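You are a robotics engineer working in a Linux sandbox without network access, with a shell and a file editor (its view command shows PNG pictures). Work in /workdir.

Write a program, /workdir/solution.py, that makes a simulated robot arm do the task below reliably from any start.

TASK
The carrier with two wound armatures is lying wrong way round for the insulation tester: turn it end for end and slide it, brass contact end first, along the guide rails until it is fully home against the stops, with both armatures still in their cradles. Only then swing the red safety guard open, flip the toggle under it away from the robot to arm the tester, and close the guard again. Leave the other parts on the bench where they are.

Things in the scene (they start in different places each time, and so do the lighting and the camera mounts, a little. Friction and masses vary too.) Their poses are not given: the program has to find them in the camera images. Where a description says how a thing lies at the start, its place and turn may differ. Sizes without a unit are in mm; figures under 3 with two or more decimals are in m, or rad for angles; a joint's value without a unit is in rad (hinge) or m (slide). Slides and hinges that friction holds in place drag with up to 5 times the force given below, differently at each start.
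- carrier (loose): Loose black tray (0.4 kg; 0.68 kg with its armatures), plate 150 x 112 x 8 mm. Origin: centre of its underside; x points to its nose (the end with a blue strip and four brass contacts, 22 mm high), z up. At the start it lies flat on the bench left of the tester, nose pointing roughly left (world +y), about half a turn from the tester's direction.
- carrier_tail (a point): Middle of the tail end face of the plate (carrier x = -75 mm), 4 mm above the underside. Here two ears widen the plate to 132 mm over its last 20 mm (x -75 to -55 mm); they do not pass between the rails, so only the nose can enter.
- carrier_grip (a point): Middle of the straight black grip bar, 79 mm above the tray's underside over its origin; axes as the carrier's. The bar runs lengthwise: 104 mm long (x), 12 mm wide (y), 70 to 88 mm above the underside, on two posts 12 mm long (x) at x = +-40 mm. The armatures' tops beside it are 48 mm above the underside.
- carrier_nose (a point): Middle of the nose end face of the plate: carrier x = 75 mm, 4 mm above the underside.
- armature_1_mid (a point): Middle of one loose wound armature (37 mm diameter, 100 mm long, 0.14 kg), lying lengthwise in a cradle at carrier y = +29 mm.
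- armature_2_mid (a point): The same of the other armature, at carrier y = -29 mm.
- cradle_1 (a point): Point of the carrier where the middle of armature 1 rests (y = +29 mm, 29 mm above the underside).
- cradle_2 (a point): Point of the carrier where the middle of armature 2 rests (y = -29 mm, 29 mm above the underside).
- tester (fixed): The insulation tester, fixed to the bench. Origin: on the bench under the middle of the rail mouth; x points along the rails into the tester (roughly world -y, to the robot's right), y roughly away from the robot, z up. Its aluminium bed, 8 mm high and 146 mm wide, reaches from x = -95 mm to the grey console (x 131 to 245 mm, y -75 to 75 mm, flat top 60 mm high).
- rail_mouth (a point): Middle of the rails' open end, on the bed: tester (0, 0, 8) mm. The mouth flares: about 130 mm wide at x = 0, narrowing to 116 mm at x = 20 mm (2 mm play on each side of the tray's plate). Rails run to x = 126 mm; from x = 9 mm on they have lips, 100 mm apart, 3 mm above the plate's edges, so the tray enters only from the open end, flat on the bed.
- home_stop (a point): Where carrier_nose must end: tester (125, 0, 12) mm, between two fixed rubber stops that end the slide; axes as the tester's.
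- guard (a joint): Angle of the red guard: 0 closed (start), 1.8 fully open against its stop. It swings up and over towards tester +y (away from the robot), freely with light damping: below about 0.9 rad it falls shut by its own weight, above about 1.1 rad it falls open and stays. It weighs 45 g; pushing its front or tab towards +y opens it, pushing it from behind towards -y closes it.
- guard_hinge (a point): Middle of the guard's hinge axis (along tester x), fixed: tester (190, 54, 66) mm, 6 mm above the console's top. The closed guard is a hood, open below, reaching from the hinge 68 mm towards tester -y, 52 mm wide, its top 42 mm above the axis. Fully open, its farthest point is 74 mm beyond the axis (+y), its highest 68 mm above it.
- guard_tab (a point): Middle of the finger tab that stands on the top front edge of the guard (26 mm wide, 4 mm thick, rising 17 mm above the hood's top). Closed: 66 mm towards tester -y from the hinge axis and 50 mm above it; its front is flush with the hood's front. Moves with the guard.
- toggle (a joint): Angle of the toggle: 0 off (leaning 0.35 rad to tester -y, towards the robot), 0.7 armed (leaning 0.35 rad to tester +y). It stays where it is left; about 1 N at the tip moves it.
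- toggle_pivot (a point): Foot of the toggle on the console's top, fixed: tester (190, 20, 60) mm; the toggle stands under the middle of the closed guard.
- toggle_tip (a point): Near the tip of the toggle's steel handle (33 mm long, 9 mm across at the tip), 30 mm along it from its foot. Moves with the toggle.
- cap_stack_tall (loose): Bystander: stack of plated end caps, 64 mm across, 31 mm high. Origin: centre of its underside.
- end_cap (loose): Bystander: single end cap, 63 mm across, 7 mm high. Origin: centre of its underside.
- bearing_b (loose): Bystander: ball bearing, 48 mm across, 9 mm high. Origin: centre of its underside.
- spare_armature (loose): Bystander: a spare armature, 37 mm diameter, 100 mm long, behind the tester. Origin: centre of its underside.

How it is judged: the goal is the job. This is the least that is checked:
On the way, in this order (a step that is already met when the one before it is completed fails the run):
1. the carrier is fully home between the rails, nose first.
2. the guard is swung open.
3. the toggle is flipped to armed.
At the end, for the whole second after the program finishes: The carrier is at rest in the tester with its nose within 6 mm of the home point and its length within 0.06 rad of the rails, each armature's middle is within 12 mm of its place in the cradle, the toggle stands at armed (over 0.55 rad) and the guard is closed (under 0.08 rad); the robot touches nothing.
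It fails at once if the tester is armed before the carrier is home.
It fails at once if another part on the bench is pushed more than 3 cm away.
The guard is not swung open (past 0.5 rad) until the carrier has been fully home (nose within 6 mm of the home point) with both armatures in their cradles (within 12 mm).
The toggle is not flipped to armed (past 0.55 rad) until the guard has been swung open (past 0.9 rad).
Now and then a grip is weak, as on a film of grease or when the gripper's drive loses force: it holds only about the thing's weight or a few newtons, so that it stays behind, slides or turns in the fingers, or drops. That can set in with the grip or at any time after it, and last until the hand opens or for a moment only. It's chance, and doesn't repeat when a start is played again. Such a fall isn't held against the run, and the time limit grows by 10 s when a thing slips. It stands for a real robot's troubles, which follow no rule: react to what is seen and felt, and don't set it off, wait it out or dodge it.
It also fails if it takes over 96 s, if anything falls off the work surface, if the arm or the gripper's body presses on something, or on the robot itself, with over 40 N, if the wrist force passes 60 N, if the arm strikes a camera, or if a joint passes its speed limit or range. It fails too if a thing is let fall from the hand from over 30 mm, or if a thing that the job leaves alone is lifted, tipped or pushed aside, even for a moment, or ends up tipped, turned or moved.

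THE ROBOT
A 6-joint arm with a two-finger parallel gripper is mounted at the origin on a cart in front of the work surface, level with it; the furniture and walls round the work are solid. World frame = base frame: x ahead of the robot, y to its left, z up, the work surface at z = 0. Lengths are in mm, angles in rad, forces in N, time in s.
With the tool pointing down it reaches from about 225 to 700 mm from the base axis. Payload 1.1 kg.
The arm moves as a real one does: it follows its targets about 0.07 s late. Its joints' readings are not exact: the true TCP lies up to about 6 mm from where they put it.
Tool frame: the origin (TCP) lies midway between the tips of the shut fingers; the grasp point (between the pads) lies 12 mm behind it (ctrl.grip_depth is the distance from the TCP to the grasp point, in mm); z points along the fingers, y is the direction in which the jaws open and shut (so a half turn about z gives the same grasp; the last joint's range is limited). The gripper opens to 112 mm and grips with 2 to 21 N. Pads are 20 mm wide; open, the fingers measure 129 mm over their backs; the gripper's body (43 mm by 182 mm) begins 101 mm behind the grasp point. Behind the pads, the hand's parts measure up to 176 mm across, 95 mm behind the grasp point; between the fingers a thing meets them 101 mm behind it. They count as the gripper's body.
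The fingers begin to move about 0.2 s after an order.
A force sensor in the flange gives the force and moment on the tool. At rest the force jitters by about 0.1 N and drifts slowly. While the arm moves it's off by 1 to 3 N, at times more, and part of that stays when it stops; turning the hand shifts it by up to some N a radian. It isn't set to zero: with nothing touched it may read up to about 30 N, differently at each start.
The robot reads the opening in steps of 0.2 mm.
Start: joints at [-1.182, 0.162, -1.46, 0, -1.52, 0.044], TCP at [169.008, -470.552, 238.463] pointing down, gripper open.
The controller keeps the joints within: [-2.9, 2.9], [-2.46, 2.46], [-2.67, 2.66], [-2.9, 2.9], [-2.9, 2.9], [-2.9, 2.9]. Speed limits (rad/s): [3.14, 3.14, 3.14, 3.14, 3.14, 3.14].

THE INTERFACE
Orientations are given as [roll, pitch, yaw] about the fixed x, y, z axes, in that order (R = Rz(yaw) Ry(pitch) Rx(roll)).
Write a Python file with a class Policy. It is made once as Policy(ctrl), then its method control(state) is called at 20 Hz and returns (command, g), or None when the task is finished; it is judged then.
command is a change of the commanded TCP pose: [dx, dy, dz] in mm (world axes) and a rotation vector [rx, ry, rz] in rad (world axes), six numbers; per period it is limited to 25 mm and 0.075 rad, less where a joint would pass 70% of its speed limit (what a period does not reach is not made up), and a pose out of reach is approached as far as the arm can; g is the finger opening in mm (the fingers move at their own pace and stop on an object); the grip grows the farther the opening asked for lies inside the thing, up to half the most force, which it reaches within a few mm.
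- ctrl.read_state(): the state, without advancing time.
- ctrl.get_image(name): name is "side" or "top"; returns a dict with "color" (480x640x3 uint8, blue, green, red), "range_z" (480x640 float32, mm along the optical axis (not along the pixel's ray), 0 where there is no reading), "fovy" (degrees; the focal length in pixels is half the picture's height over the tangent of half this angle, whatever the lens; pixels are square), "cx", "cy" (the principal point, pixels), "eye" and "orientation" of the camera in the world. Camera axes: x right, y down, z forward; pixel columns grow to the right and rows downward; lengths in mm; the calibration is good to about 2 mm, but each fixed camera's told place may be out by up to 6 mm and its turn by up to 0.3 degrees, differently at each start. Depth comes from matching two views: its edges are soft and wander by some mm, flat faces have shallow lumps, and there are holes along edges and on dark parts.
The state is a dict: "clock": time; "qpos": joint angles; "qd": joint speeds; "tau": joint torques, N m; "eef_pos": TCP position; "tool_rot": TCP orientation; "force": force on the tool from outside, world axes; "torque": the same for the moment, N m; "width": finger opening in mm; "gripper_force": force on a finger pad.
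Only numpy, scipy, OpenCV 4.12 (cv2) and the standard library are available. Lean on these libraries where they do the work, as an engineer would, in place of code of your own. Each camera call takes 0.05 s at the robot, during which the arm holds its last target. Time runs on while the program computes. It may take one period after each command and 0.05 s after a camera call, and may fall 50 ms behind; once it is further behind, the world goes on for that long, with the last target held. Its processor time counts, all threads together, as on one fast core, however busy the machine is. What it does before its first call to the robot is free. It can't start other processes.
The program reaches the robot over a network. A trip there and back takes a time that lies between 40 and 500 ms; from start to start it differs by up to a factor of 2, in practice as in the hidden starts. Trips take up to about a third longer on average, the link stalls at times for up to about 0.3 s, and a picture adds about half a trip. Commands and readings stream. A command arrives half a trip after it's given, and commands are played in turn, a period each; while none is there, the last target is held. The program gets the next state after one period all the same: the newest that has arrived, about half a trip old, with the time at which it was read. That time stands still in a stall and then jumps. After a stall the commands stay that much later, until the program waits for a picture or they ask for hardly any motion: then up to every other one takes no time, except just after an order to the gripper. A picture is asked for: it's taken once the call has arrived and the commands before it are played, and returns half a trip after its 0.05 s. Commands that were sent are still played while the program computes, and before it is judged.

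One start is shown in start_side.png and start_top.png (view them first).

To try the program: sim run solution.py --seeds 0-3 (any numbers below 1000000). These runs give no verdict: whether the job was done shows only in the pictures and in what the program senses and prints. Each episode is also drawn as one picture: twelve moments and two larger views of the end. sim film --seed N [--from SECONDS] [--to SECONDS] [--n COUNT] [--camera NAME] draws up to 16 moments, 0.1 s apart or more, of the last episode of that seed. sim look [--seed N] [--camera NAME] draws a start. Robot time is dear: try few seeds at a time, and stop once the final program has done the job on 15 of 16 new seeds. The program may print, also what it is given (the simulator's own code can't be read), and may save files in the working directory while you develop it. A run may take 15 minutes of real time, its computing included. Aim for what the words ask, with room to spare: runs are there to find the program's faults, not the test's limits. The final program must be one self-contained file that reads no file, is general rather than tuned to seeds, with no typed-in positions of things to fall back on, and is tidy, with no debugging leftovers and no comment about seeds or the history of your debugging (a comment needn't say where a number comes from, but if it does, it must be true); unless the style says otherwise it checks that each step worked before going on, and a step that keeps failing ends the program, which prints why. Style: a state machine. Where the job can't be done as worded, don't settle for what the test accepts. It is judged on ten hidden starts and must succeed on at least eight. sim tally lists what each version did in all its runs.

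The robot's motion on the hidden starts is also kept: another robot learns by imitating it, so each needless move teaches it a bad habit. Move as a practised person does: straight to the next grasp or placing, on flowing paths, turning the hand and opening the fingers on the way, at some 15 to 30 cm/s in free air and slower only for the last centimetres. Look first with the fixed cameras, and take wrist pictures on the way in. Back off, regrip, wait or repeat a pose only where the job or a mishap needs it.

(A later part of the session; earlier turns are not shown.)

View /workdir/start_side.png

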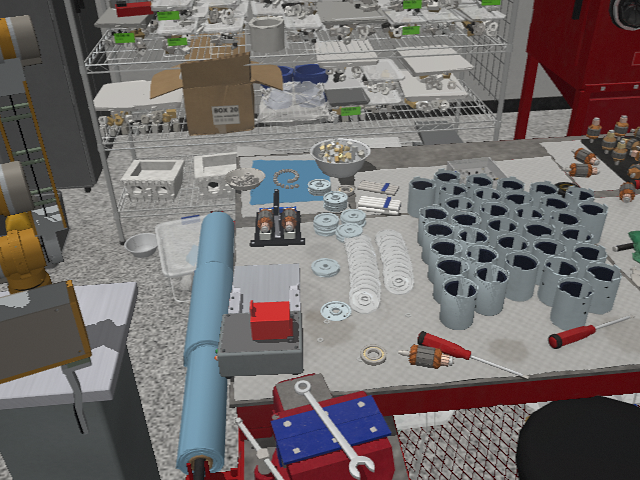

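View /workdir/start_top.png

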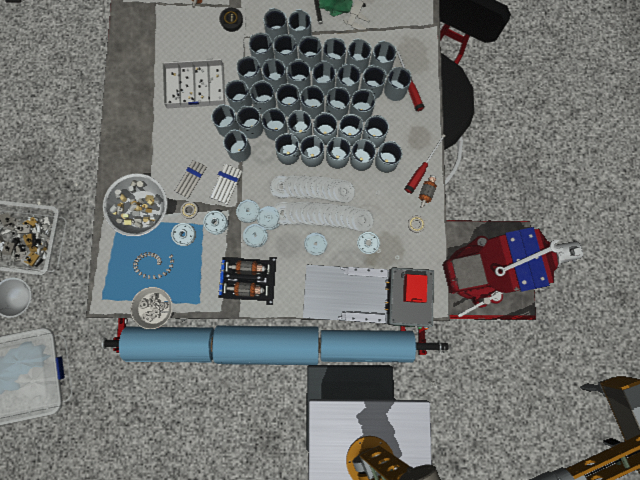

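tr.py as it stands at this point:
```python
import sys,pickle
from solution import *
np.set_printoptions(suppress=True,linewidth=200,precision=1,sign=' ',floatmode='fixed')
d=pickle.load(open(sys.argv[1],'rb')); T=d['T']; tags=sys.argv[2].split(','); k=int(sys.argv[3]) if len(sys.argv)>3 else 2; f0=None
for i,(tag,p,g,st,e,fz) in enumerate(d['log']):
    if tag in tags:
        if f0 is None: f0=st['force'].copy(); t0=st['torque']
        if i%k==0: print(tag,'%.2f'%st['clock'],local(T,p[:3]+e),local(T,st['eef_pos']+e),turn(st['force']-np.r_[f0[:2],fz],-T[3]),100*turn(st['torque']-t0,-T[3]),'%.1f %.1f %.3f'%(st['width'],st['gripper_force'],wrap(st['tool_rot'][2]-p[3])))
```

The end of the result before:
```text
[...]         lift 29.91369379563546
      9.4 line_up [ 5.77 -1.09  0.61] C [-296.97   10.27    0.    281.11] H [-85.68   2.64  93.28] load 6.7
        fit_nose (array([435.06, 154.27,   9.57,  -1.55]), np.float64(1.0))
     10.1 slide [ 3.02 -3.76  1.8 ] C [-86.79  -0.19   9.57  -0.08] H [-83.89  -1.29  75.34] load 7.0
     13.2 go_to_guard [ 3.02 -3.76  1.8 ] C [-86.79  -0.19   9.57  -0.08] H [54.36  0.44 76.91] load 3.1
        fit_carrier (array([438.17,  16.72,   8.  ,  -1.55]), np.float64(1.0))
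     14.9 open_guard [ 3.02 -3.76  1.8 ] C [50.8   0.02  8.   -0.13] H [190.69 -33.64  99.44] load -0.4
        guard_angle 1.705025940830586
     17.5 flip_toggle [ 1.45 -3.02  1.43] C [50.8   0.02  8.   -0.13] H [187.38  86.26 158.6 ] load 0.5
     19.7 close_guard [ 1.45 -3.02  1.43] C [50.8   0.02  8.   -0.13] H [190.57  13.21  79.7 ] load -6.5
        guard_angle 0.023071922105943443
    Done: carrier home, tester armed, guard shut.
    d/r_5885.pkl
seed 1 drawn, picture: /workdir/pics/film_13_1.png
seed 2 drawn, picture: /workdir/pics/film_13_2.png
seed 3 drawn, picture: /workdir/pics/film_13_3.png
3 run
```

```bash
cd /workdir; python3 tr.py d/r_1821.pkl slide,take_weight 2 ; python3 tr.py d/r_488.pkl slide 2;  python3 tr.py d/r_5885.pkl carry,line_up,slide 2
```

```bash
cd /workdir; python3 tr.py d/r_5885.pkl open_guard,flip_toggle,close_guard 2
```

View /workdir/pics/film_13_2.png

```text
slide 10.21 [-83.9  -2.0  74.7] [-85.1  -1.8  75.1] [ 0.0  0.0 -6.9] [ 0.0  0.0  0.0] 11.9 10.5 0.001
slide 10.27 [-81.5  -0.9  74.7] [-85.2  -1.9  75.0] [ 0.2  0.2 -7.2] [ 0.5 -1.8 -1.0] 11.9 10.5 0.002
slide 10.39 [-78.0  -0.9  74.7] [-85.5  -2.3  74.9] [ 0.1 -0.0 -7.2] [ 0.2 -0.1  0.3] 11.9 10.5 0.007
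slide 10.49 [-74.6  -0.9  74.7] [-85.7  -2.2  74.7] [-0.3  0.2 -6.1] [-0.9 -4.9 -1.9] 11.9 10.5 0.008
slide 10.60 [-71.2  -0.9  74.7] [-83.7  -0.9  74.6] [-1.5  0.6 -5.7] [-11.5  20.1  -7.7] 11.9 10.5 -0.000
slide 10.68 [-67.7  -0.9  74.7] [-80.9  -0.4  74.6] [-1.4 -0.9 -4.9] [-13.4  25.5  -3.5] 11.9 10.5 0.001
slide 10.80 [-64.3  -0.9  74.7] [-76.8   0.6  74.5] [-2.5 -0.2 -4.7] [-4.8 26.8 -4.6] 11.9 10.5 0.000
slide 10.88 [-60.8  -0.9  74.7] [-73.8   0.5  74.5] [-2.2  0.1 -4.6] [-2.4 25.1 -2.6] 11.9 10.5 0.000
slide 11.00 [-57.4  -0.9  74.7] [-68.7  -0.1  74.5] [-1.4  0.1 -4.8] [ 0.4 26.2 -1.3] 11.9 10.5 -0.000
slide 11.10 [-53.5  -0.9  74.7] [-64.9  -0.4  74.5] [-2.0 -0.2 -4.9] [ 1.2 26.7 -1.1] 11.9 10.5 -0.000
slide 11.17 [-47.9  -0.9  74.7] [-62.4  -0.6  74.5] [-1.5  0.2 -5.0] [ 1.9 26.3 -0.2] 11.9 10.5 -0.000
slide 11.30 [-39.4  -0.9  74.7] [-57.6  -1.0  74.5] [-2.0 -0.3 -5.4] [  2.4  26.9   1.5] 11.9 10.5 0.000
slide 11.40 [-29.6  -0.9  74.7] [-53.9  -1.2  74.5] [-2.0  0.3 -5.6] [ 2.6 29.6 -0.6] 11.9 10.5 0.002
slide 11.50 [-19.8  -0.9  74.7] [-48.5  -1.2  74.5] [-2.1 -0.2 -5.5] [ 2.6 32.3 -0.8] 11.9 10.5 0.004
slide 11.60 [-10.0  -0.9  74.7] [-40.9  -1.0  75.6] [-3.8 -1.8 -2.3] [-19.9  58.6  -0.3] 11.9 10.5 0.003
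slide 11.68 [-0.1 -0.9 74.7] [-33.1   0.0  75.7] [-1.1 -0.5 -4.4] [-2.1 33.2 -6.5] 11.9 10.5 -0.003
slide 11.80 [ 9.7 -0.9 74.7] [-21.3  -0.2  75.7] [-3.2 -0.1 -2.7] [-8.4 55.3 -4.2] 11.9 10.5 -0.001
slide 11.90 [19.5 -0.9 74.7] [-11.5  -0.2  75.7] [-4.0 -0.2 -1.4] [-7.5 62.4 -3.7] 11.9 10.5 -0.001
slide 11.97 [23.6 -0.9 74.7] [-4.1 -0.2 75.7] [-2.5  0.0 -1.5] [-7.5 66.7 -4.7] 11.9 10.5 -0.000
slide 12.10 [17.3 -0.9 74.7] [ 8.1 -0.2 75.7] [-4.7  0.8 -2.3] [-6.6 75.8 -4.1] 11.9 10.5 0.000
slide 12.18 [ 7.8 -0.9 74.7] [15.4 -0.2 75.7] [-4.8 -0.5 -0.8] [-7.4 82.1 -3.2] 11.9 10.5 0.000
slide 12.29 [-1.0 -0.9 74.7] [23.9 -0.2 75.6] [-2.6 -0.2  0.6] [-8.8 53.5 -2.0] 11.9 10.5 -0.001
slide 12.40 [-4.1 -0.9 74.7] [23.9 -0.2 75.6] [ 0.2 -0.0 -0.2] [-2.7 14.5 -0.1] 11.9 10.5 -0.002
take_weight 18.23 [ 2.4 -3.0 73.4] [ 3.5 -2.4 72.5] [ 0.4 -1.6 -1.2] [ 9.1  4.0 -0.9] 11.9 10.5 -0.002
take_weight 18.31 [ 2.4 -3.0 75.0] [ 3.5 -2.3 72.4] [ 0.3 -0.1 -0.0] [-0.5  2.3 -2.9] 11.9 10.5 -0.002
take_weight 18.41 [ 2.4 -3.0 75.0] [ 3.5 -2.3 72.4] [ 0.9  0.8 -0.4] [ 17.1 -10.5  -1.3] 11.9 10.5 -0.002
take_weight 18.52 [ 2.4 -3.0 75.0] [ 3.5 -2.3 72.5] [ 1.2  2.2 -2.8] [ 47.7 -18.6  -0.4] 11.9 10.5 -0.002
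take_weight 18.62 [ 2.4 -3.0 75.0] [ 3.3 -2.9 72.9] [ 1.2  2.7 -4.8] [ 65.3 -15.9  -0.4] 11.9 10.5 0.001
slide 18.71 [ 2.9 -2.5 74.8] [ 3.1 -2.9 73.2] [ 1.3  3.1 -4.6] [ 70.8 -15.9   0.7] 11.9 10.5 0.002
slide 18.80 [ 5.9 -0.4 74.0] [ 3.0 -2.9 73.5] [ 1.2  3.3 -4.8] [ 72.1 -15.6   0.4] 11.9 10.5 0.004
slide 18.93 [ 14.3   0.1  73.8] [ 2.8 -2.9 73.8] [ 1.2  3.5 -4.6] [ 74.6 -17.5  -1.1] 11.9 10.5 0.005
slide 19.02 [ 24.1   0.1  73.8] [ 2.5 -2.8 74.1] [ 0.9  2.6 -4.5] [65.4 -9.3  0.7] 11.9 10.5 0.005
slide 19.12 [ 33.8   0.1  73.8] [ 2.4 -2.5 74.2] [ 0.2  1.7 -5.5] [41.4 -0.3 -0.8] 11.9 10.5 0.005
slide 19.21 [ 42.0   0.1  73.8] [ 5.7 -2.0 74.3] [-4.7 -0.7 -2.4] [-4.0 80.9 -2.9] 11.9 10.5 0.003
slide 19.32 [ 39.0   0.1  73.8] [18.9 -0.2 74.2] [-1.6 -0.1 -3.8] [ 0.5 41.2 -0.7] 11.9 10.5 0.005
slide 19.41 [ 30.6   0.1  73.8] [ 28.3   0.4  74.2] [-1.9 -0.1 -3.5] [-2.0 45.5 -1.8] 11.9 10.5 0.001
slide 19.52 [ 21.2   0.1  73.8] [ 39.9   0.6  74.2] [-0.4 -0.2 -3.5] [-3.6 30.4 -2.1] 11.9 10.5 -0.001
slide 19.62 [ 11.9   0.1  73.8] [ 41.9   0.6  74.1] [ 0.5 -0.1 -3.3] [ 1.8 -4.8 -0.2] 11.9 10.5 -0.004
slide 19.73 [  5.9   0.1  73.8] [ 39.7   0.2  74.6] [ 4.9  0.3 -3.1] [ 14.2 -90.7  -0.5] 11.9 10.5 -0.005
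take_weight 25.68 [ 6.4 -1.4 73.5] [ 6.4 -0.4 72.7] [-0.4  0.1  0.1] [-1.8  4.4 -1.0] 11.9 10.5 0.000
take_weight 25.74 [ 6.4 -1.4 75.2] [ 6.4 -0.4 72.7] [-0.4  0.1  0.1] [ 0.0  3.7 -0.4] 11.9 10.5 0.000
take_weight 25.88 [ 6.4 -1.4 75.2] [ 6.4 -0.4 72.7] [-0.7  1.0 -0.3] [13.2  1.8 -0.1] 11.9 10.5 -0.000
take_weight 25.98 [ 6.4 -1.4 75.2] [ 6.4 -0.4 72.7] [-0.9  2.4 -2.1] [40.3  6.2 -1.2] 11.9 10.5 0.000
take_weight 26.08 [ 6.4 -1.4 75.2] [ 6.6 -2.1 72.7] [-1.0  2.4 -4.9] [ 47.0  23.5   6.5] 11.9 10.5 0.003
slide 26.18 [ 9.1 -0.9 74.1] [ 6.5 -2.2 72.8] [-0.9  2.6 -5.9] [ 61.3  20.2   5.4] 11.9 10.5 -0.000
slide 26.27 [17.8 -0.8 74.0] [ 6.5 -2.5 72.9] [-0.9  3.0 -6.3] [ 65.6  21.6   7.9] 11.9 10.5 -0.001
slide 26.37 [27.7 -0.8 74.0] [ 6.5 -2.7 73.1] [-1.2  2.7 -6.9] [ 66.2  22.5   7.0] 11.9 10.5 -0.002
slide 26.49 [37.3 -0.8 74.0] [ 7.5 -2.3 73.3] [-4.5  2.2 -6.4] [51.1 85.1 -2.0] 11.9 10.5 -0.000
slide 26.57 [44.2 -0.8 74.0] [13.8 -2.3 73.2] [-1.5  0.8 -8.4] [ 30.4  27.3   0.3] 11.9 10.5 0.001
slide 26.68 [48.7 -0.8 74.0] [25.6 -2.1 73.1] [-0.8  0.6 -7.6] [ 25.4  10.4   1.7] 11.9 10.5 0.000
slide 26.78 [51.8 -0.8 74.0] [35.9 -1.9 73.2] [-0.5  0.4 -7.6] [ 19.1   6.5   0.4] 11.9 10.5 -0.001
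slide 26.80 [54.1 -0.8 74.0] [37.5 -1.8 73.3] [ 0.1 -0.2 -7.3] [ 19.0   5.3   1.4] 11.9 10.5 -0.001
slide 26.99 [54.1 -0.8 74.0] [51.2 -1.4 73.6] [-0.5 -0.2 -7.1] [ 4.3  1.1  5.6] 11.9 10.5 -0.005
slide 27.08 [54.1 -0.8 74.0] [51.1 -1.4 73.6] [-0.2  0.1 -7.9] [ 5.6  1.5 -0.8] 11.9 10.5 -0.004
slide 27.17 [54.1 -0.8 74.0] [50.9 -1.6 73.6] [-0.1 -0.1 -7.8] [ 0.2 -0.2 -0.7] 11.9 10.5 0.001
slide 27.27 [54.1 -0.8 74.0] [51.8 -1.3 73.8] [-2.0  0.2 -7.3] [-1.4 43.0 -0.9] 11.9 10.5 -0.000
slide 27.38 [54.9 -0.8 74.0] [52.0 -1.3 73.9] [-2.7 -0.3 -7.2] [-5.3 55.1 -1.3] 11.9 10.5 0.001
slide 27.48 [55.9 -0.8 74.0] [52.0 -1.3 74.0] [-3.2 -0.5 -6.7] [-6.5 67.9 -1.0] 11.9 10.5 0.001
slide 27.57 [56.9 -0.8 74.0] [52.2 -1.3 74.1] [-3.8 -0.5 -6.1] [-7.6 77.4 -0.7] 11.9 10.5 0.002
slide 27.68 [55.2 -0.8 73.3] [53.0 -1.1 74.3] [-3.8 -0.7 -5.3] [-8.0 83.2 -1.0] 11.9 10.5 0.002
slide 27.78 [53.4 -0.8 72.7] [53.6 -1.1 74.7] [-6.5 -1.0 -3.4] [-12.3 128.5  -1.0] 11.9 10.5 0.002
slide 27.88 [53.4 -0.8 72.7] [53.8 -1.0 74.8] [-7.6 -1.0 -3.9] [-14.8 152.3  -0.6] 11.9 10.5 0.002
slide 27.94 [53.4 -0.8 72.7] [53.8 -1.0 74.8] [-7.5 -0.6 -3.7] [-15.1 146.6  -0.6] 11.9 10.5 0.002
slide 10.46 [-80.7  -1.4  75.0] [-83.1  -0.8  75.0] [ 0.3 -0.1 -6.5] [-2.9 -0.8  1.0] 11.9 10.5 -0.000
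slide 10.56 [-77.3  -1.4  75.0] [-82.8  -1.2  75.0] [ 0.2 -0.1 -6.5] [-1.2  0.0  0.2] 11.9 10.5 -0.000
slide 10.66 [-73.9  -1.4  75.0] [-82.6  -1.3  74.7] [-0.3  0.2 -6.5] [-3.5 -0.7 -0.7] 11.9 10.5 0.002
slide 10.73 [-70.4  -1.4  75.0] [-81.9  -2.1  73.9] [-1.2 -0.4 -5.8] [-7.7 12.2 -0.8] 11.9 10.5 0.005
slide 10.85 [-67.0  -1.4  75.0] [-77.1  -2.1  73.9] [ 0.4 -0.5 -5.9] [-4.1  6.6  2.1] 11.9 10.5 0.003
slide 10.96 [-63.5  -1.4  75.0] [-72.5  -2.2  73.9] [ 0.3  0.3 -6.2] [-2.9 -0.5  0.1] 11.9 10.5 0.003
slide 11.06 [-60.1  -1.4  75.0] [-68.4  -1.9  74.2] [-0.0 -0.3 -6.3] [-2.9 -2.3  1.5] 11.9 10.5 0.002
slide 11.15 [-56.6  -1.4  75.0] [-64.9  -1.6  74.5] [-0.5 -0.3 -6.8] [-1.5 -2.1 -0.4] 11.9 10.5 0.001
slide 11.26 [-52.0  -1.4  75.0] [-61.0  -1.4  74.8] [-0.2 -0.0 -6.3] [-2.4 -2.5  0.3] 11.9 10.5 -0.000
slide 11.35 [-45.2  -1.4  75.0] [-57.8  -1.4  74.9] [ 0.2 -0.4 -6.6] [-2.9 -1.5  0.8] 11.9 10.5 -0.000
slide 11.45 [-35.6  -1.4  75.0] [-54.3  -1.4  75.0] [-0.1 -0.3 -6.3] [-0.7  0.8  1.1] 11.9 10.5 0.001
slide 11.54 [-25.8  -1.4  75.0] [-49.3  -1.4  75.1] [ 0.3  0.0 -6.2] [-1.5 -3.9 -0.3] 11.9 10.5 0.001
slide 11.65 [-15.9  -1.4  75.0] [-41.0  -1.4  75.1] [ 0.2 -0.0 -6.5] [-1.5  1.2  1.4] 11.9 10.5 0.001
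slide 11.75 [-6.1 -1.4 75.0] [-31.0  -1.5  75.0] [-0.6  0.4 -6.0] [-3.5 -0.7 -1.9] 11.9 10.5 0.001
slide 11.86 [ 3.8 -1.4 75.0] [-20.1  -1.4  75.0] [ 0.2 -0.0 -6.4] [-1.9 -2.3 -0.4] 11.9 10.5 0.001
slide 11.96 [13.6 -1.4 75.0] [-10.2  -1.4  75.1] [-0.4 -0.0 -5.6] [-2.4 -2.1 -0.8] 11.9 10.5 0.000
slide 12.05 [23.5 -1.4 75.0] [-1.2 -1.4 75.1] [ 0.0  0.1 -6.4] [-3.1 -1.4  0.2] 11.9 10.5 0.001
slide 12.16 [33.3 -1.4 75.0] [ 9.5 -1.4 75.1] [-0.7 -0.2 -6.7] [-1.7  0.3 -0.3] 11.9 10.5 0.001
slide 12.24 [41.8 -1.4 75.0] [17.6 -1.4 75.1] [ 0.2  0.5 -7.1] [-1.3 -1.4 -1.4] 11.9 10.5 0.001
slide 12.35 [47.3 -1.4 75.0] [28.3 -1.4 75.1] [-0.2  0.2 -6.1] [-2.6 -1.7 -0.5] 11.9 10.5 0.001
slide 12.46 [50.9 -1.4 75.0] [38.8 -1.4 75.1] [ 0.4  0.3 -6.2] [-2.8 -2.6 -1.0] 11.9 10.5 0.000
slide 12.56 [53.8 -1.4 75.0] [47.4 -1.4 75.1] [-0.8 -0.5 -5.3] [-6.6 30.8 12.0] 11.9 10.5 -0.003
slide 12.66 [54.7 -1.4 75.0] [48.3 -1.5 75.1] [-2.0 -0.5 -5.7] [-11.0  47.8   7.1] 11.9 10.5 0.003
slide 12.74 [54.7 -1.4 75.0] [49.7 -1.2 75.7] [-4.1 -0.7 -3.8] [-19.1  81.9   1.8] 11.9 10.5 0.003
slide 12.84 [52.9 -1.4 74.4] [50.2 -1.1 76.1] [-6.9 -1.1 -3.9] [-28.3 134.6   0.9] 11.9 10.5 0.004
slide 12.96 [51.2 -1.4 73.7] [50.2 -1.1 76.1] [-6.7 -1.0 -4.0] [-26.5 132.3   0.4] 11.9 10.5 0.004
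slide 13.05 [51.2 -1.4 73.7] [50.2 -1.2 76.1] [-5.9 -1.1 -4.1] [-26.3 115.0   0.4] 11.9 10.5 0.004
slide 13.13 [51.2 -1.4 73.7] [50.0 -1.2 76.0] [-3.1 -0.9 -4.2] [-16.3  61.7   3.5] 11.9 10.5 0.003
carry 6.31 [-297.0   10.3   65.9] [-298.2    9.4   64.6] [ 0.0  0.0  0.7] [ 0.0  0.0  0.0] 11.9 10.5 0.003
carry 6.42 [-297.0   10.3   72.8] [-298.2    9.4   64.6] [-0.4 -0.3 -0.5] [-8.4 10.5 -0.1] 11.9 10.5 0.002
carry 6.51 [-296.9   10.3   83.0] [-298.2    9.4   64.6] [-0.2  0.1 -0.2] [-4.5  4.2 -0.5] 11.9 10.5 0.003
carry 6.61 [-295.6   10.2   91.4] [-298.2    9.4   64.7] [-0.7  0.3 -3.9] [  1.5  10.0   0.3] 11.9 10.5 0.021
carry 6.72 [-292.3   10.0   94.5] [-294.2    4.8   66.4] [-0.7  0.1 -8.7] [-0.0  0.8  1.4] 11.9 10.5 0.059
carry 6.82 [-286.4    9.8   94.5] [-292.7    3.2   72.3] [ 0.8 -1.3 -9.1] [-12.1  -9.3   0.6] 11.9 10.5 0.144
carry 6.90 [-278.1    9.4   94.5] [-295.3    6.7   83.4] [-0.6 -0.6 -7.5] [-7.1  8.8 -0.3] 11.9 10.5 0.246
carry 7.03 [-268.7    8.9   94.5] [-295.0   10.6   94.3] [ 0.1  0.1 -7.1] [ 1.3  6.0  1.8] 11.9 10.5 0.326
carry 7.12 [-259.2    8.4   94.5] [-290.1   10.6   96.5] [-1.2  0.5 -7.7] [-4.9  1.6  0.4] 11.9 10.5 0.386
carry 7.22 [-249.8    8.0   94.5] [-282.6   11.1   96.5] [-1.3  0.5 -7.8] [-3.0  3.0  2.2] 11.9 10.5 0.403
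carry 7.32 [-240.3    7.5   94.5] [-274.0   10.8   96.6] [-0.7 -0.8 -7.3] [-0.6  1.1  1.6] 11.9 10.5 0.418
carry 7.42 [-230.8    7.0   94.5] [-262.9    9.4   96.6] [-1.8 -0.2 -7.8] [-2.7  1.4  1.9] 11.9 10.5 0.411
carry 7.52 [-221.3    6.6   94.5] [-254.0    8.7   96.5] [-1.2  0.7 -8.9] [-2.5  0.3  2.0] 11.9 10.5 0.424
carry 7.61 [-211.8    6.1   94.5] [-245.8    9.0   96.6] [-1.4 -0.8 -7.0] [-0.9  3.5  2.0] 11.9 10.5 0.442
carry 7.71 [-202.4    5.7   94.5] [-236.7    8.8   96.8] [-1.0 -0.3 -7.3] [-2.0  2.3  2.2] 11.9 10.5 0.447
carry 7.81 [-192.9    5.2   94.5] [-227.0    8.1   96.8] [ 0.6 -0.7 -6.8] [-2.1  3.0  4.0] 11.9 10.5 0.443
carry 7.92 [-183.4    4.7   94.5] [-215.8    7.4   96.8] [-1.4 -0.7 -6.4] [-2.3  2.8  4.4] 11.9 10.5 0.420
carry 8.01 [-173.9    4.3   94.5] [-207.9    7.1   96.9] [-1.2  0.2 -6.9] [-0.7  3.2  3.4] 11.9 10.5 0.442
carry 8.10 [-164.5    3.8   94.5] [-199.2    6.7   97.0] [-1.5  0.5 -7.2] [-3.3  2.6  3.2] 11.9 10.5 0.453
carry 8.22 [-155.0    3.4   94.5] [-188.1    6.2   97.0] [-1.7 -0.8 -7.8] [-2.7  3.0  5.0] 11.9 10.5 0.432
carry 8.32 [-145.5    2.9   94.5] [-177.9    5.7   97.1] [-1.3  0.6 -7.0] [-2.2  2.6  4.9] 11.9 10.5 0.421
carry 8.40 [-136.0    2.4   94.5] [-170.8    5.4   97.1] [-0.0 -0.0 -6.5] [-2.0  3.0  6.3] 11.9 10.5 0.452
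carry 8.51 [-126.5    2.0   94.5] [-160.5    4.9   97.2] [-1.3  1.5 -7.1] [-2.6  4.2  8.8] 11.9 10.5 0.441
carry 8.62 [-117.1    1.5   94.5] [-150.2    4.4   97.2] [-1.6  0.4 -7.2] [-0.7  3.7  7.9] 11.9 10.5 0.431
carry 8.70 [-107.6    1.1   94.5] [-142.3    4.0   97.2] [-1.8  1.0 -7.3] [-0.7  5.2  7.7] 11.9 10.5 0.452
carry 8.80 [-98.9   0.6  94.5] [-132.8    3.6   97.3] [-1.7  0.4 -7.3] [-2.6  4.0  8.1] 11.9 10.5 0.441
carry 8.93 [-92.4   0.3  94.5] [-120.9    3.1   97.3] [-0.7  1.9 -7.5] [-1.1  4.0  9.0] 11.9 10.5 0.370
carry 9.03 [-88.2   0.1  92.9] [-111.4    2.6   97.4] [-1.8  2.4 -7.5] [ 0.5  4.4  8.1] 11.9 10.5 0.300
carry 9.12 [-86.3   0.0  86.3] [-102.1    2.2   97.4] [-0.5  1.7 -7.6] [-1.2  2.1  7.7] 11.9 10.5 0.204
carry 9.22 [-86.0  -0.0  79.6] [-93.1   2.3  97.4] [-0.3  1.7 -7.5] [  2.3 -10.2   6.6] 11.9 10.5 0.107
carry 9.32 [-86.0  -0.0  74.8] [-88.5   2.2  97.0] [-0.3  0.8 -6.9] [-4.6 -3.6  8.6] 11.9 10.5 0.044
line_up 9.43 [-86.0  -0.0  73.9] [-85.7   2.6  93.3] [-0.6  0.6 -5.9] [-4.8 -0.7  8.0] 11.9 10.5 0.004
line_up 9.53 [-86.0  -0.0  73.9] [-85.4   2.7  85.6] [-0.6  1.4 -7.0] [ 0.6  4.6  9.5] 11.9 10.5 -0.005
line_up 9.62 [-86.0  -0.0  73.9] [-85.3   1.9  79.4] [-0.7  1.2 -7.0] [-0.9  4.1  7.4] 11.9 10.5 -0.005
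line_up 9.72 [-83.4  -2.8  75.1] [-82.3  -2.2  76.4] [-0.6  1.5 -7.6] [ 1.9  2.6  8.6] 11.9 10.5 -0.005
slide 10.14 [-81.9  -1.6  75.1] [-83.9  -1.3  75.3] [-1.0  1.1 -7.0] [ 0.7  2.8  9.4] 11.9 10.5 -0.001
slide 10.25 [-78.8  -1.1  75.1] [-83.9  -1.7  75.2] [-0.7  1.3 -7.4] [ 1.4  2.4  8.5] 11.9 10.5 -0.000
slide 10.37 [-75.4  -1.1  75.1] [-83.7  -2.3  75.2] [-1.0  0.8 -7.4] [-0.1  2.5  9.6] 11.9 10.5 0.000
slide 10.43 [-71.9  -1.1  75.1] [-83.5  -2.6  74.8] [-0.7  0.8 -7.5] [-1.2  5.0  9.2] 11.9 10.5 0.002
slide 10.57 [-68.5  -1.1  75.1] [-82.8  -2.8  74.5] [-2.6  0.6 -7.1] [-9.9 27.8  8.1] 11.9 10.5 0.008
slide 10.65 [-65.0  -1.1  75.1] [-79.4  -1.5  74.2] [-1.2  0.6 -8.1] [ 0.1  9.3  9.2] 11.9 10.5 0.008
slide 10.77 [-61.5  -1.1  75.1] [-74.8  -0.3  74.1] [-1.2  1.3 -7.2] [-1.7 11.6  7.4] 11.9 10.5 0.003
slide 10.87 [-58.1  -1.1  75.1] [-70.7  -0.4  74.2] [-0.9  1.5 -7.6] [ 3.0  2.1  8.2] 11.9 10.5 0.006
slide 10.97 [-54.6  -1.1  75.1] [-65.8  -1.3  74.3] [-1.2  1.4 -7.6] [ 1.0  2.9  8.1] 11.9 10.5 0.000
slide 11.07 [-50.1  -1.1  75.1] [-61.2  -1.9  74.6] [-1.3  1.4 -7.7] [ 1.1  3.2  8.8] 11.9 10.5 -0.005
slide 11.08 [-43.3  -1.1  75.1] [-60.5  -1.9  74.6] [-1.5  1.6 -8.0] [ 0.1  3.6  8.4] 11.9 10.5 -0.005
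slide 11.27 [-33.9  -1.1  75.1] [-53.7  -1.2  75.0] [-0.6  1.0 -7.9] [ 2.8 -1.4  9.1] 11.9 10.5 -0.004
slide 11.37 [-24.0  -1.1  75.1] [-52.1  -0.9  75.1] [-1.4  1.4 -7.1] [ 2.4 -0.9  6.9] 11.9 10.5 -0.001
slide 11.46 [-14.1  -1.1  75.1] [-50.0  -0.5  75.1] [-2.8  0.2 -7.7] [-10.0  42.0  10.2] 11.9 10.5 0.005
slide 11.55 [-4.2 -1.1 75.1] [-42.3  -0.3  75.2] [-1.2  1.3 -7.0] [ 0.6  7.3  8.8] 11.9 10.5 0.006
slide 11.65 [ 5.7 -1.1 75.1] [-31.9  -0.7  75.2] [-0.5  2.0 -7.6] [  2.1   2.7  10.1] 11.9 10.5 0.007
slide 11.77 [15.6 -1.1 75.1] [-19.5  -1.2  75.1] [-0.6  1.1 -7.5] [-0.1  3.5  8.1] 11.9 10.5 0.003
slide 11.86 [25.5 -1.1 75.1] [-9.9 -1.5 75.1] [-1.4  1.7 -8.3] [ 1.1  3.4  8.6] 11.9 10.5 0.001
slide 11.95 [35.4 -1.1 75.1] [-0.5 -1.7 75.1] [-1.7  2.3 -7.8] [  1.7   3.0  10.5] 11.9 10.5 0.000
slide 12.07 [43.9 -1.1 75.1] [11.1 -1.5 75.1] [-0.5  1.2 -7.8] [ 0.3  3.8  9.2] 11.9 10.5 -0.000
slide 12.15 [49.5 -1.1 75.1] [19.2 -1.3 75.2] [-0.9  1.3 -7.1] [ 2.0  2.6  7.7] 11.9 10.5 -0.000
slide 12.27 [53.1 -1.1 75.1] [30.5 -1.1 75.2] [-1.3  1.2 -6.8] [ 1.4  4.6  8.6] 11.9 10.5 0.000
slide 12.35 [56.1 -1.1 75.1] [38.6 -1.1 75.1] [-1.4  1.5 -7.3] [ 0.6  3.4  8.5] 11.9 10.5 -0.000
slide 12.46 [56.9 -1.1 75.1] [48.5 -1.1 75.1] [ 0.6  1.5 -8.0] [  2.9 -26.4   8.7] 11.9 10.5 -0.005
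slide 12.57 [56.9 -1.1 75.1] [50.6 -1.3 75.2] [-1.5  1.6 -7.6] [ 1.3  7.2  5.9] 11.9 10.5 -0.004
slide 12.67 [56.9 -1.1 75.1] [52.0 -0.9 75.4] [-4.2  0.9 -4.6] [-2.4 82.2  2.9] 11.9 10.5 -0.002
slide 12.77 [55.1 -1.1 74.5] [52.8 -0.9 76.0] [-7.0  0.9 -3.4] [ -7.4 133.3  -1.5] 11.9 10.5 0.000
slide 12.86 [53.4 -1.1 73.8] [52.8 -0.9 76.1] [-7.0  0.9 -4.1] [ -7.6 130.2  -4.1] 11.9 10.5 0.000
slide 12.97 [53.4 -1.1 73.8] [52.8 -0.9 76.1] [-7.1  0.5 -4.2] [ -6.9 129.8  -4.4] 11.9 10.5 0.000
slide 13.07 [53.4 -1.1 73.8] [52.6 -0.9 75.9] [-4.6  0.9 -5.5] [-4.0 73.7 -1.5] 11.9 10.5 -0.000
```

```text
open_guard 14.93 [190.0 -31.2  99.0] [190.7 -33.6  99.4] [-0.4  0.0  0.0] [-0.7 -2.5  0.5] 0.5 0.0 -0.001
open_guard 15.22 [190.0 -24.1 100.8] [190.4 -34.5  99.3] [-0.3  0.0  0.0] [ 0.3 -1.7  2.0] 0.5 0.0 -0.001
open_guard 15.29 [190.0 -17.2 108.4] [190.4 -34.6  99.2] [-0.0  0.1  0.5] [-0.2 -2.9  0.2] 0.5 0.0 -0.001
open_guard 15.43 [190.0 -10.8 117.8] [189.4 -33.3  97.2] [-0.6  0.3 -0.5] [ 0.8 -2.2  0.4] 0.5 0.0 0.000
open_guard 15.50 [190.0  -6.7 122.5] [189.4 -28.3  98.6] [-0.8  0.7 -0.7] [ 0.3 -2.1 -0.4] 0.5 0.0 -0.000
open_guard 15.59 [190.0  -2.6 126.6] [189.5 -21.5 104.4] [-0.7 -1.1 -0.6] [-28.7  -2.3  -2.7] 0.5 0.8 -0.001
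open_guard 15.71 [ 190.0    5.1  132.8] [189.6 -13.9 115.7] [-1.0 -1.5  1.8] [-58.4  17.7  -0.4] 0.5 1.6 0.000
open_guard 15.82 [ 190.0    9.0  135.4] [189.6  -7.4 122.7] [-0.6 -2.5  2.1] [-56.3  12.8   0.3] 0.5 1.8 0.005
open_guard 15.91 [ 190.0   16.1  139.3] [189.6  -3.9 126.0] [-1.3 -2.4  1.2] [-50.6  17.8   0.4] 0.5 1.5 0.004
open_guard 16.01 [ 190.0   24.2  142.7] [ 189.5    4.3  132.1] [-0.4 -1.2  1.4] [-30.5   5.9   0.2] 0.5 1.2 0.004
open_guard 16.12 [ 190.0   28.5  144.2] [ 189.4   10.5  135.9] [-0.2 -0.7 -0.2] [-10.7  -1.0   0.7] 0.5 0.3 0.002
open_guard 16.21 [ 190.0   38.1  146.4] [ 189.6   14.9  138.1] [-0.3 -0.1 -0.1] [-8.2  3.7  1.3] 0.5 0.2 0.002
open_guard 16.30 [ 190.0   44.8  147.3] [ 189.9   22.9  141.6] [-0.2  0.4  0.9] [-1.2 -1.7 -0.6] 0.5 0.1 0.002
open_guard 16.39 [ 190.0   50.6  147.6] [ 190.0   28.2  143.4] [-0.0 -0.3  0.1] [ 0.5 -1.9 -0.2] 0.5 0.0 0.001
open_guard 16.52 [ 190.0   60.9  147.1] [ 190.1   36.6  145.9] [ 0.2 -0.2 -0.6] [-0.6 -2.3 -0.6] 0.5 0.0 -0.000
open_guard 16.62 [ 190.0   66.0  146.4] [ 190.6   45.8  147.1] [-0.7 -0.2  0.3] [-1.0 -0.1  0.7] 0.5 0.0 -0.000
open_guard 16.73 [ 190.0   73.7  146.9] [ 189.9   49.1  147.6] [-0.5 -2.3  0.7] [-24.7   3.7  -0.6] 0.5 0.1 -0.000
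open_guard 16.81 [ 190.0   82.4  153.1] [ 190.4   57.9  147.3] [-0.6 -0.1 -1.0] [ 0.7  0.3 -1.2] 0.5 0.0 -0.001
open_guard 16.92 [ 190.0   86.8  158.2] [ 190.4   66.3  146.4] [-1.3 -0.3  0.1] [ 0.5 -0.8 -0.9] 0.5 0.0 -0.000
open_guard 17.01 [ 190.0   87.4  158.9] [ 189.8   70.1  146.3] [-0.7 -0.1 -0.0] [-3.1 -0.4  0.6] 0.5 0.0 -0.000
open_guard 17.12 [ 190.0   87.4  158.9] [ 190.3   81.5  151.5] [-0.4  0.5 -0.9] [ 2.1  0.6 -0.6] 0.5 0.0 -0.001
flip_toggle 17.58 [ 189.3   82.5  158.2] [ 187.3   86.3  158.6] [-0.5  0.1 -0.5] [-0.3 -2.1  0.8] 0.5 0.0 0.004
flip_toggle 17.68 [ 189.3   72.4  157.4] [ 187.6   86.2  158.6] [-0.5  0.5  0.0] [-0.7 -0.6 -0.1] 0.5 0.0 0.003
flip_toggle 17.78 [ 189.5   55.5  156.0] [ 188.1   86.1  158.6] [-0.8  0.5 -0.4] [ 1.3 -0.9 -0.1] 0.5 0.0 0.002
flip_toggle 17.88 [ 189.6   34.1  154.2] [ 189.0   84.1  157.9] [-0.6  0.7 -0.7] [ 4.1  0.2  1.0] 0.5 0.0 0.000
flip_toggle 17.98 [ 189.8   13.0  152.2] [ 189.3   73.8  156.8] [ 0.0  1.3 -0.5] [ 4.4 -2.5  0.0] 0.5 0.0 -0.000
flip_toggle 18.08 [189.9  -2.4 146.6] [ 189.6   57.2  155.6] [-0.7  0.6 -0.0] [ 4.2 -0.5  0.7] 0.5 0.0 -0.000
flip_toggle 18.16 [190.0 -11.8 136.4] [ 189.8   41.5  154.5] [ 1.2  1.2  0.1] [ 1.3 -0.8  1.6] 0.5 0.0 -0.000
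flip_toggle 18.28 [190.0 -16.2 121.6] [ 189.9   14.2  152.4] [-0.7  1.5  0.4] [ 1.2 -2.2  1.1] 0.5 0.0 -0.001
flip_toggle 18.36 [190.0 -16.5 106.7] [ 190.7    3.6  149.9] [-1.2  0.8  0.4] [ 0.2 -2.1  2.1] 0.5 0.0 -0.003
flip_toggle 18.46 [190.0 -16.5  92.4] [192.0  -6.8 143.0] [-1.2  0.5  0.0] [ 1.5 -2.1  0.9] 0.5 0.0 -0.005
flip_toggle 18.57 [190.0 -15.1  83.3] [191.9 -15.7 128.1] [-0.9  0.7 -0.4] [-0.5 -1.6  0.1] 0.5 0.0 -0.006
flip_toggle 18.66 [190.0  -9.5  80.1] [192.1 -17.3 116.5] [-1.3 -0.2  0.2] [-0.0 -2.1 -0.3] 0.5 0.0 -0.006
flip_toggle 18.78 [190.0  -4.9  80.0] [192.0 -17.4  98.6] [-0.4  0.2 -0.6] [ 0.1 -2.7  0.8] 0.5 0.0 -0.006
flip_toggle 18.85 [190.0  -0.4  80.0] [192.0 -17.4  90.4] [-0.3 -0.6 -0.5] [-1.7 -1.1 -0.6] 0.5 0.0 -0.006
flip_toggle 18.94 [ 190.0    4.0   80.0] [192.2 -14.6  83.2] [-0.5  0.6  0.8] [ 0.9 -3.9 -0.4] 0.5 0.0 -0.005
flip_toggle 19.07 [ 190.0    8.4   80.0] [191.0  -9.9  79.0] [-0.3  0.2 -0.2] [-3.8 -0.9  1.8] 0.5 0.0 -0.004
flip_toggle 19.18 [ 190.0   12.8   80.0] [190.7  -4.3  79.3] [ 0.1 -2.2  0.6] [-46.6 -10.1  -0.1] 0.5 1.1 -0.002
flip_toggle 19.28 [ 190.0   17.1   80.0] [ 190.6    0.1   79.5] [ 0.1 -3.1  2.3] [-59.4  -3.8   0.7] 0.5 1.5 -0.001
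flip_toggle 19.37 [ 190.0   18.2   80.0] [ 190.5    4.9   79.9] [-0.0 -3.0  1.8] [-54.4  -4.9  -0.3] 0.5 1.4 -0.001
flip_toggle 19.48 [ 190.0   18.7   80.0] [ 190.5   10.7   80.0] [ 0.4 -3.0  1.6] [-69.5  -8.5  -0.1] 0.5 1.9 -0.000
flip_toggle 19.57 [ 190.0   19.4   80.0] [ 190.5   13.0   79.8] [-1.0 -6.2  4.4] [-132.5    6.5   -0.1] 0.5 3.7 0.001
flip_toggle 19.68 [ 190.0   20.1   80.0] [ 190.6   13.2   79.7] [-1.6 -9.2  7.6] [-196.9   21.9   -0.8] 0.5 5.6 0.002
close_guard 19.77 [ 190.2   16.7   81.0] [ 190.6   13.2   79.7] [-1.4 -9.6  7.7] [-205.7   21.0    0.1] 0.5 5.9 0.002
close_guard 19.84 [ 190.5   10.5   86.4] [ 190.6   13.3   79.7] [ -1.6 -10.1   8.1] [-217.9   22.9   -0.7] 0.5 6.2 0.002
close_guard 19.98 [ 190.6    9.2   97.4] [ 190.6   13.3   79.7] [ -2.0 -11.4   9.3] [-242.9   23.7   -0.6] 0.5 6.9 0.002
close_guard 20.05 [ 190.6    9.2  115.1] [ 190.5   13.3   79.7] [ -1.6 -10.8   7.7] [-234.2   21.3   -0.1] 0.5 6.5 0.002
close_guard 20.16 [ 190.6   10.1  133.3] [ 189.8   13.0   81.1] [ 0.3 -2.0 -2.4] [-40.8 -12.2  -0.1] 0.5 0.8 -0.001
close_guard 20.28 [ 190.5   15.9  144.6] [ 188.8   12.6   92.4] [-0.3  0.2 -1.9] [ 0.9 -1.0  1.0] 0.5 0.0 0.001
close_guard 20.37 [ 190.5   26.8  150.8] [ 187.7    9.5  104.7] [-0.8 -0.2 -1.5] [-1.0  0.0  1.5] 0.5 0.0 0.002
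close_guard 20.48 [ 190.4   44.9  152.0] [ 188.0   11.0  127.2] [-0.2 -0.1  0.7] [-0.8 -0.8 -0.4] 0.5 0.0 0.002
close_guard 20.58 [ 190.3   69.0  152.0] [ 188.7   15.4  141.5] [-0.6  0.5 -0.2] [ 0.5 -2.2  1.6] 0.5 0.0 0.001
close_guard 20.68 [ 190.2   94.0  152.0] [ 189.6   23.8  150.1] [ 0.1 -0.9  0.3] [-2.7 -0.3 -1.1] 0.5 0.0 -0.001
close_guard 20.78 [ 190.1  117.8  152.0] [ 190.5   40.4  153.6] [ 0.3 -0.9 -0.3] [-2.8 -0.6 -0.4] 0.5 0.0 -0.003
close_guard 20.86 [ 190.1  135.3  151.1] [ 190.4   56.6  153.6] [ 0.1  0.1 -0.1] [-2.4 -1.8 -1.0] 0.5 0.0 -0.003
close_guard 20.97 [ 190.0  145.5  145.7] [ 190.3   83.3  153.4] [-0.8  0.5 -0.7] [-0.2 -1.1  1.0] 0.5 0.0 -0.003
close_guard 21.08 [ 190.0  150.3  135.1] [ 190.2  112.6  153.1] [-0.4 -0.9  0.0] [ 0.2 -0.5  0.3] 0.5 0.0 -0.003
close_guard 21.18 [ 190.0  150.1  121.2] [ 190.0  133.4  152.7] [-1.2  1.8  0.2] [ 3.0 -1.2 -0.1] 0.5 0.0 -0.002
close_guard 21.27 [ 190.0  148.4  109.6] [ 188.9  145.3  149.3] [-0.5  1.0  0.0] [ 3.5 -1.2  0.3] 0.5 0.0 -0.000
close_guard 21.38 [ 190.0  143.7  105.8] [ 187.1  151.7  139.6] [-1.0 -0.1 -0.3] [ 1.0  2.4  1.4] 0.5 0.0 0.003
close_guard 21.48 [ 190.0  136.4  108.2] [ 188.4  153.6  128.6] [-1.4  0.9  1.0] [ 0.1 -1.2 -0.3] 0.5 0.0 0.002
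close_guard 21.56 [ 190.0  130.4  111.8] [ 189.0  151.8  116.8] [-1.0 -0.2  0.1] [ 2.2 -1.6 -0.2] 0.5 0.0 0.000
close_guard 21.68 [ 190.0  123.4  116.4] [ 189.3  146.4  105.5] [-0.4  0.6 -0.2] [ 6.4 -2.5 -0.8] 0.5 0.0 -0.000
close_guard 21.78 [ 190.0  114.6  123.2] [ 189.5  138.0  104.7] [-0.7  0.7 -0.7] [-0.2 -2.9  0.5] 0.5 0.0 -0.000
close_guard 21.88 [ 190.0  104.6  129.7] [ 190.0  132.4  109.6] [-0.5  0.9 -0.5] [ 1.6 -2.6 -0.5] 0.5 0.1 -0.002
close_guard 21.98 [ 190.0   93.8  134.8] [ 190.1  127.7  115.7] [ 0.1  2.3  0.2] [ 34.2 -13.3   1.3] 0.5 0.8 0.000
close_guard 22.06 [ 190.0   82.3  138.3] [ 189.9  121.6  121.1] [-0.5  2.3  0.0] [26.7 -6.1  1.0] 0.5 0.6 0.000
close_guard 22.18 [ 190.0   70.5  140.3] [ 189.2  107.8  128.4] [-0.0  0.8  0.3] [ 10.4   0.1   0.4] 0.5 0.3 0.001
close_guard 22.27 [ 190.0   58.6  140.6] [ 189.4   97.6  133.2] [-0.8  0.5  0.2] [ 7.4  1.3  1.0] 0.5 0.2 0.001
close_guard 22.36 [ 190.0   49.0  141.5] [ 189.6   88.0  136.6] [-1.4 -0.4  0.3] [ 5.8 -0.5  0.2] 0.5 0.1 0.000
close_guard 22.48 [ 190.0   43.4  148.8] [ 189.7   73.0  139.8] [-0.2 -0.4  1.4] [ 2.2 -0.9  0.3] 0.5 0.1 0.000
close_guard 22.58 [ 190.0   37.7  161.9] [ 189.7   61.0  140.5] [ 0.1  0.6  0.3] [ 2.6 -1.0  0.5] 0.5 0.0 -0.000
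close_guard 22.68 [ 190.0   33.6  171.5] [ 189.6   49.3  140.7] [ 0.3  0.5  0.3] [ 2.4 -1.4  0.4] 0.5 0.0 -0.000
close_guard 22.77 [ 190.0   32.3  174.7] [ 189.9   43.1  144.4] [-1.2  1.1 -1.5] [ 1.3 -1.4  0.1] 0.5 0.0 -0.001
close_guard 22.88 [ 190.0   32.3  174.7] [ 190.9   38.1  156.4] [-0.3  0.5 -0.7] [ 4.8 -1.6  1.2] 0.5 0.0 -0.002
close_guard 22.95 [ 190.0   32.3  174.7] [ 190.9   33.2  164.5] [ 0.1  0.6  1.4] [ 1.4 -1.4  0.0] 0.5 0.0 -0.003
```

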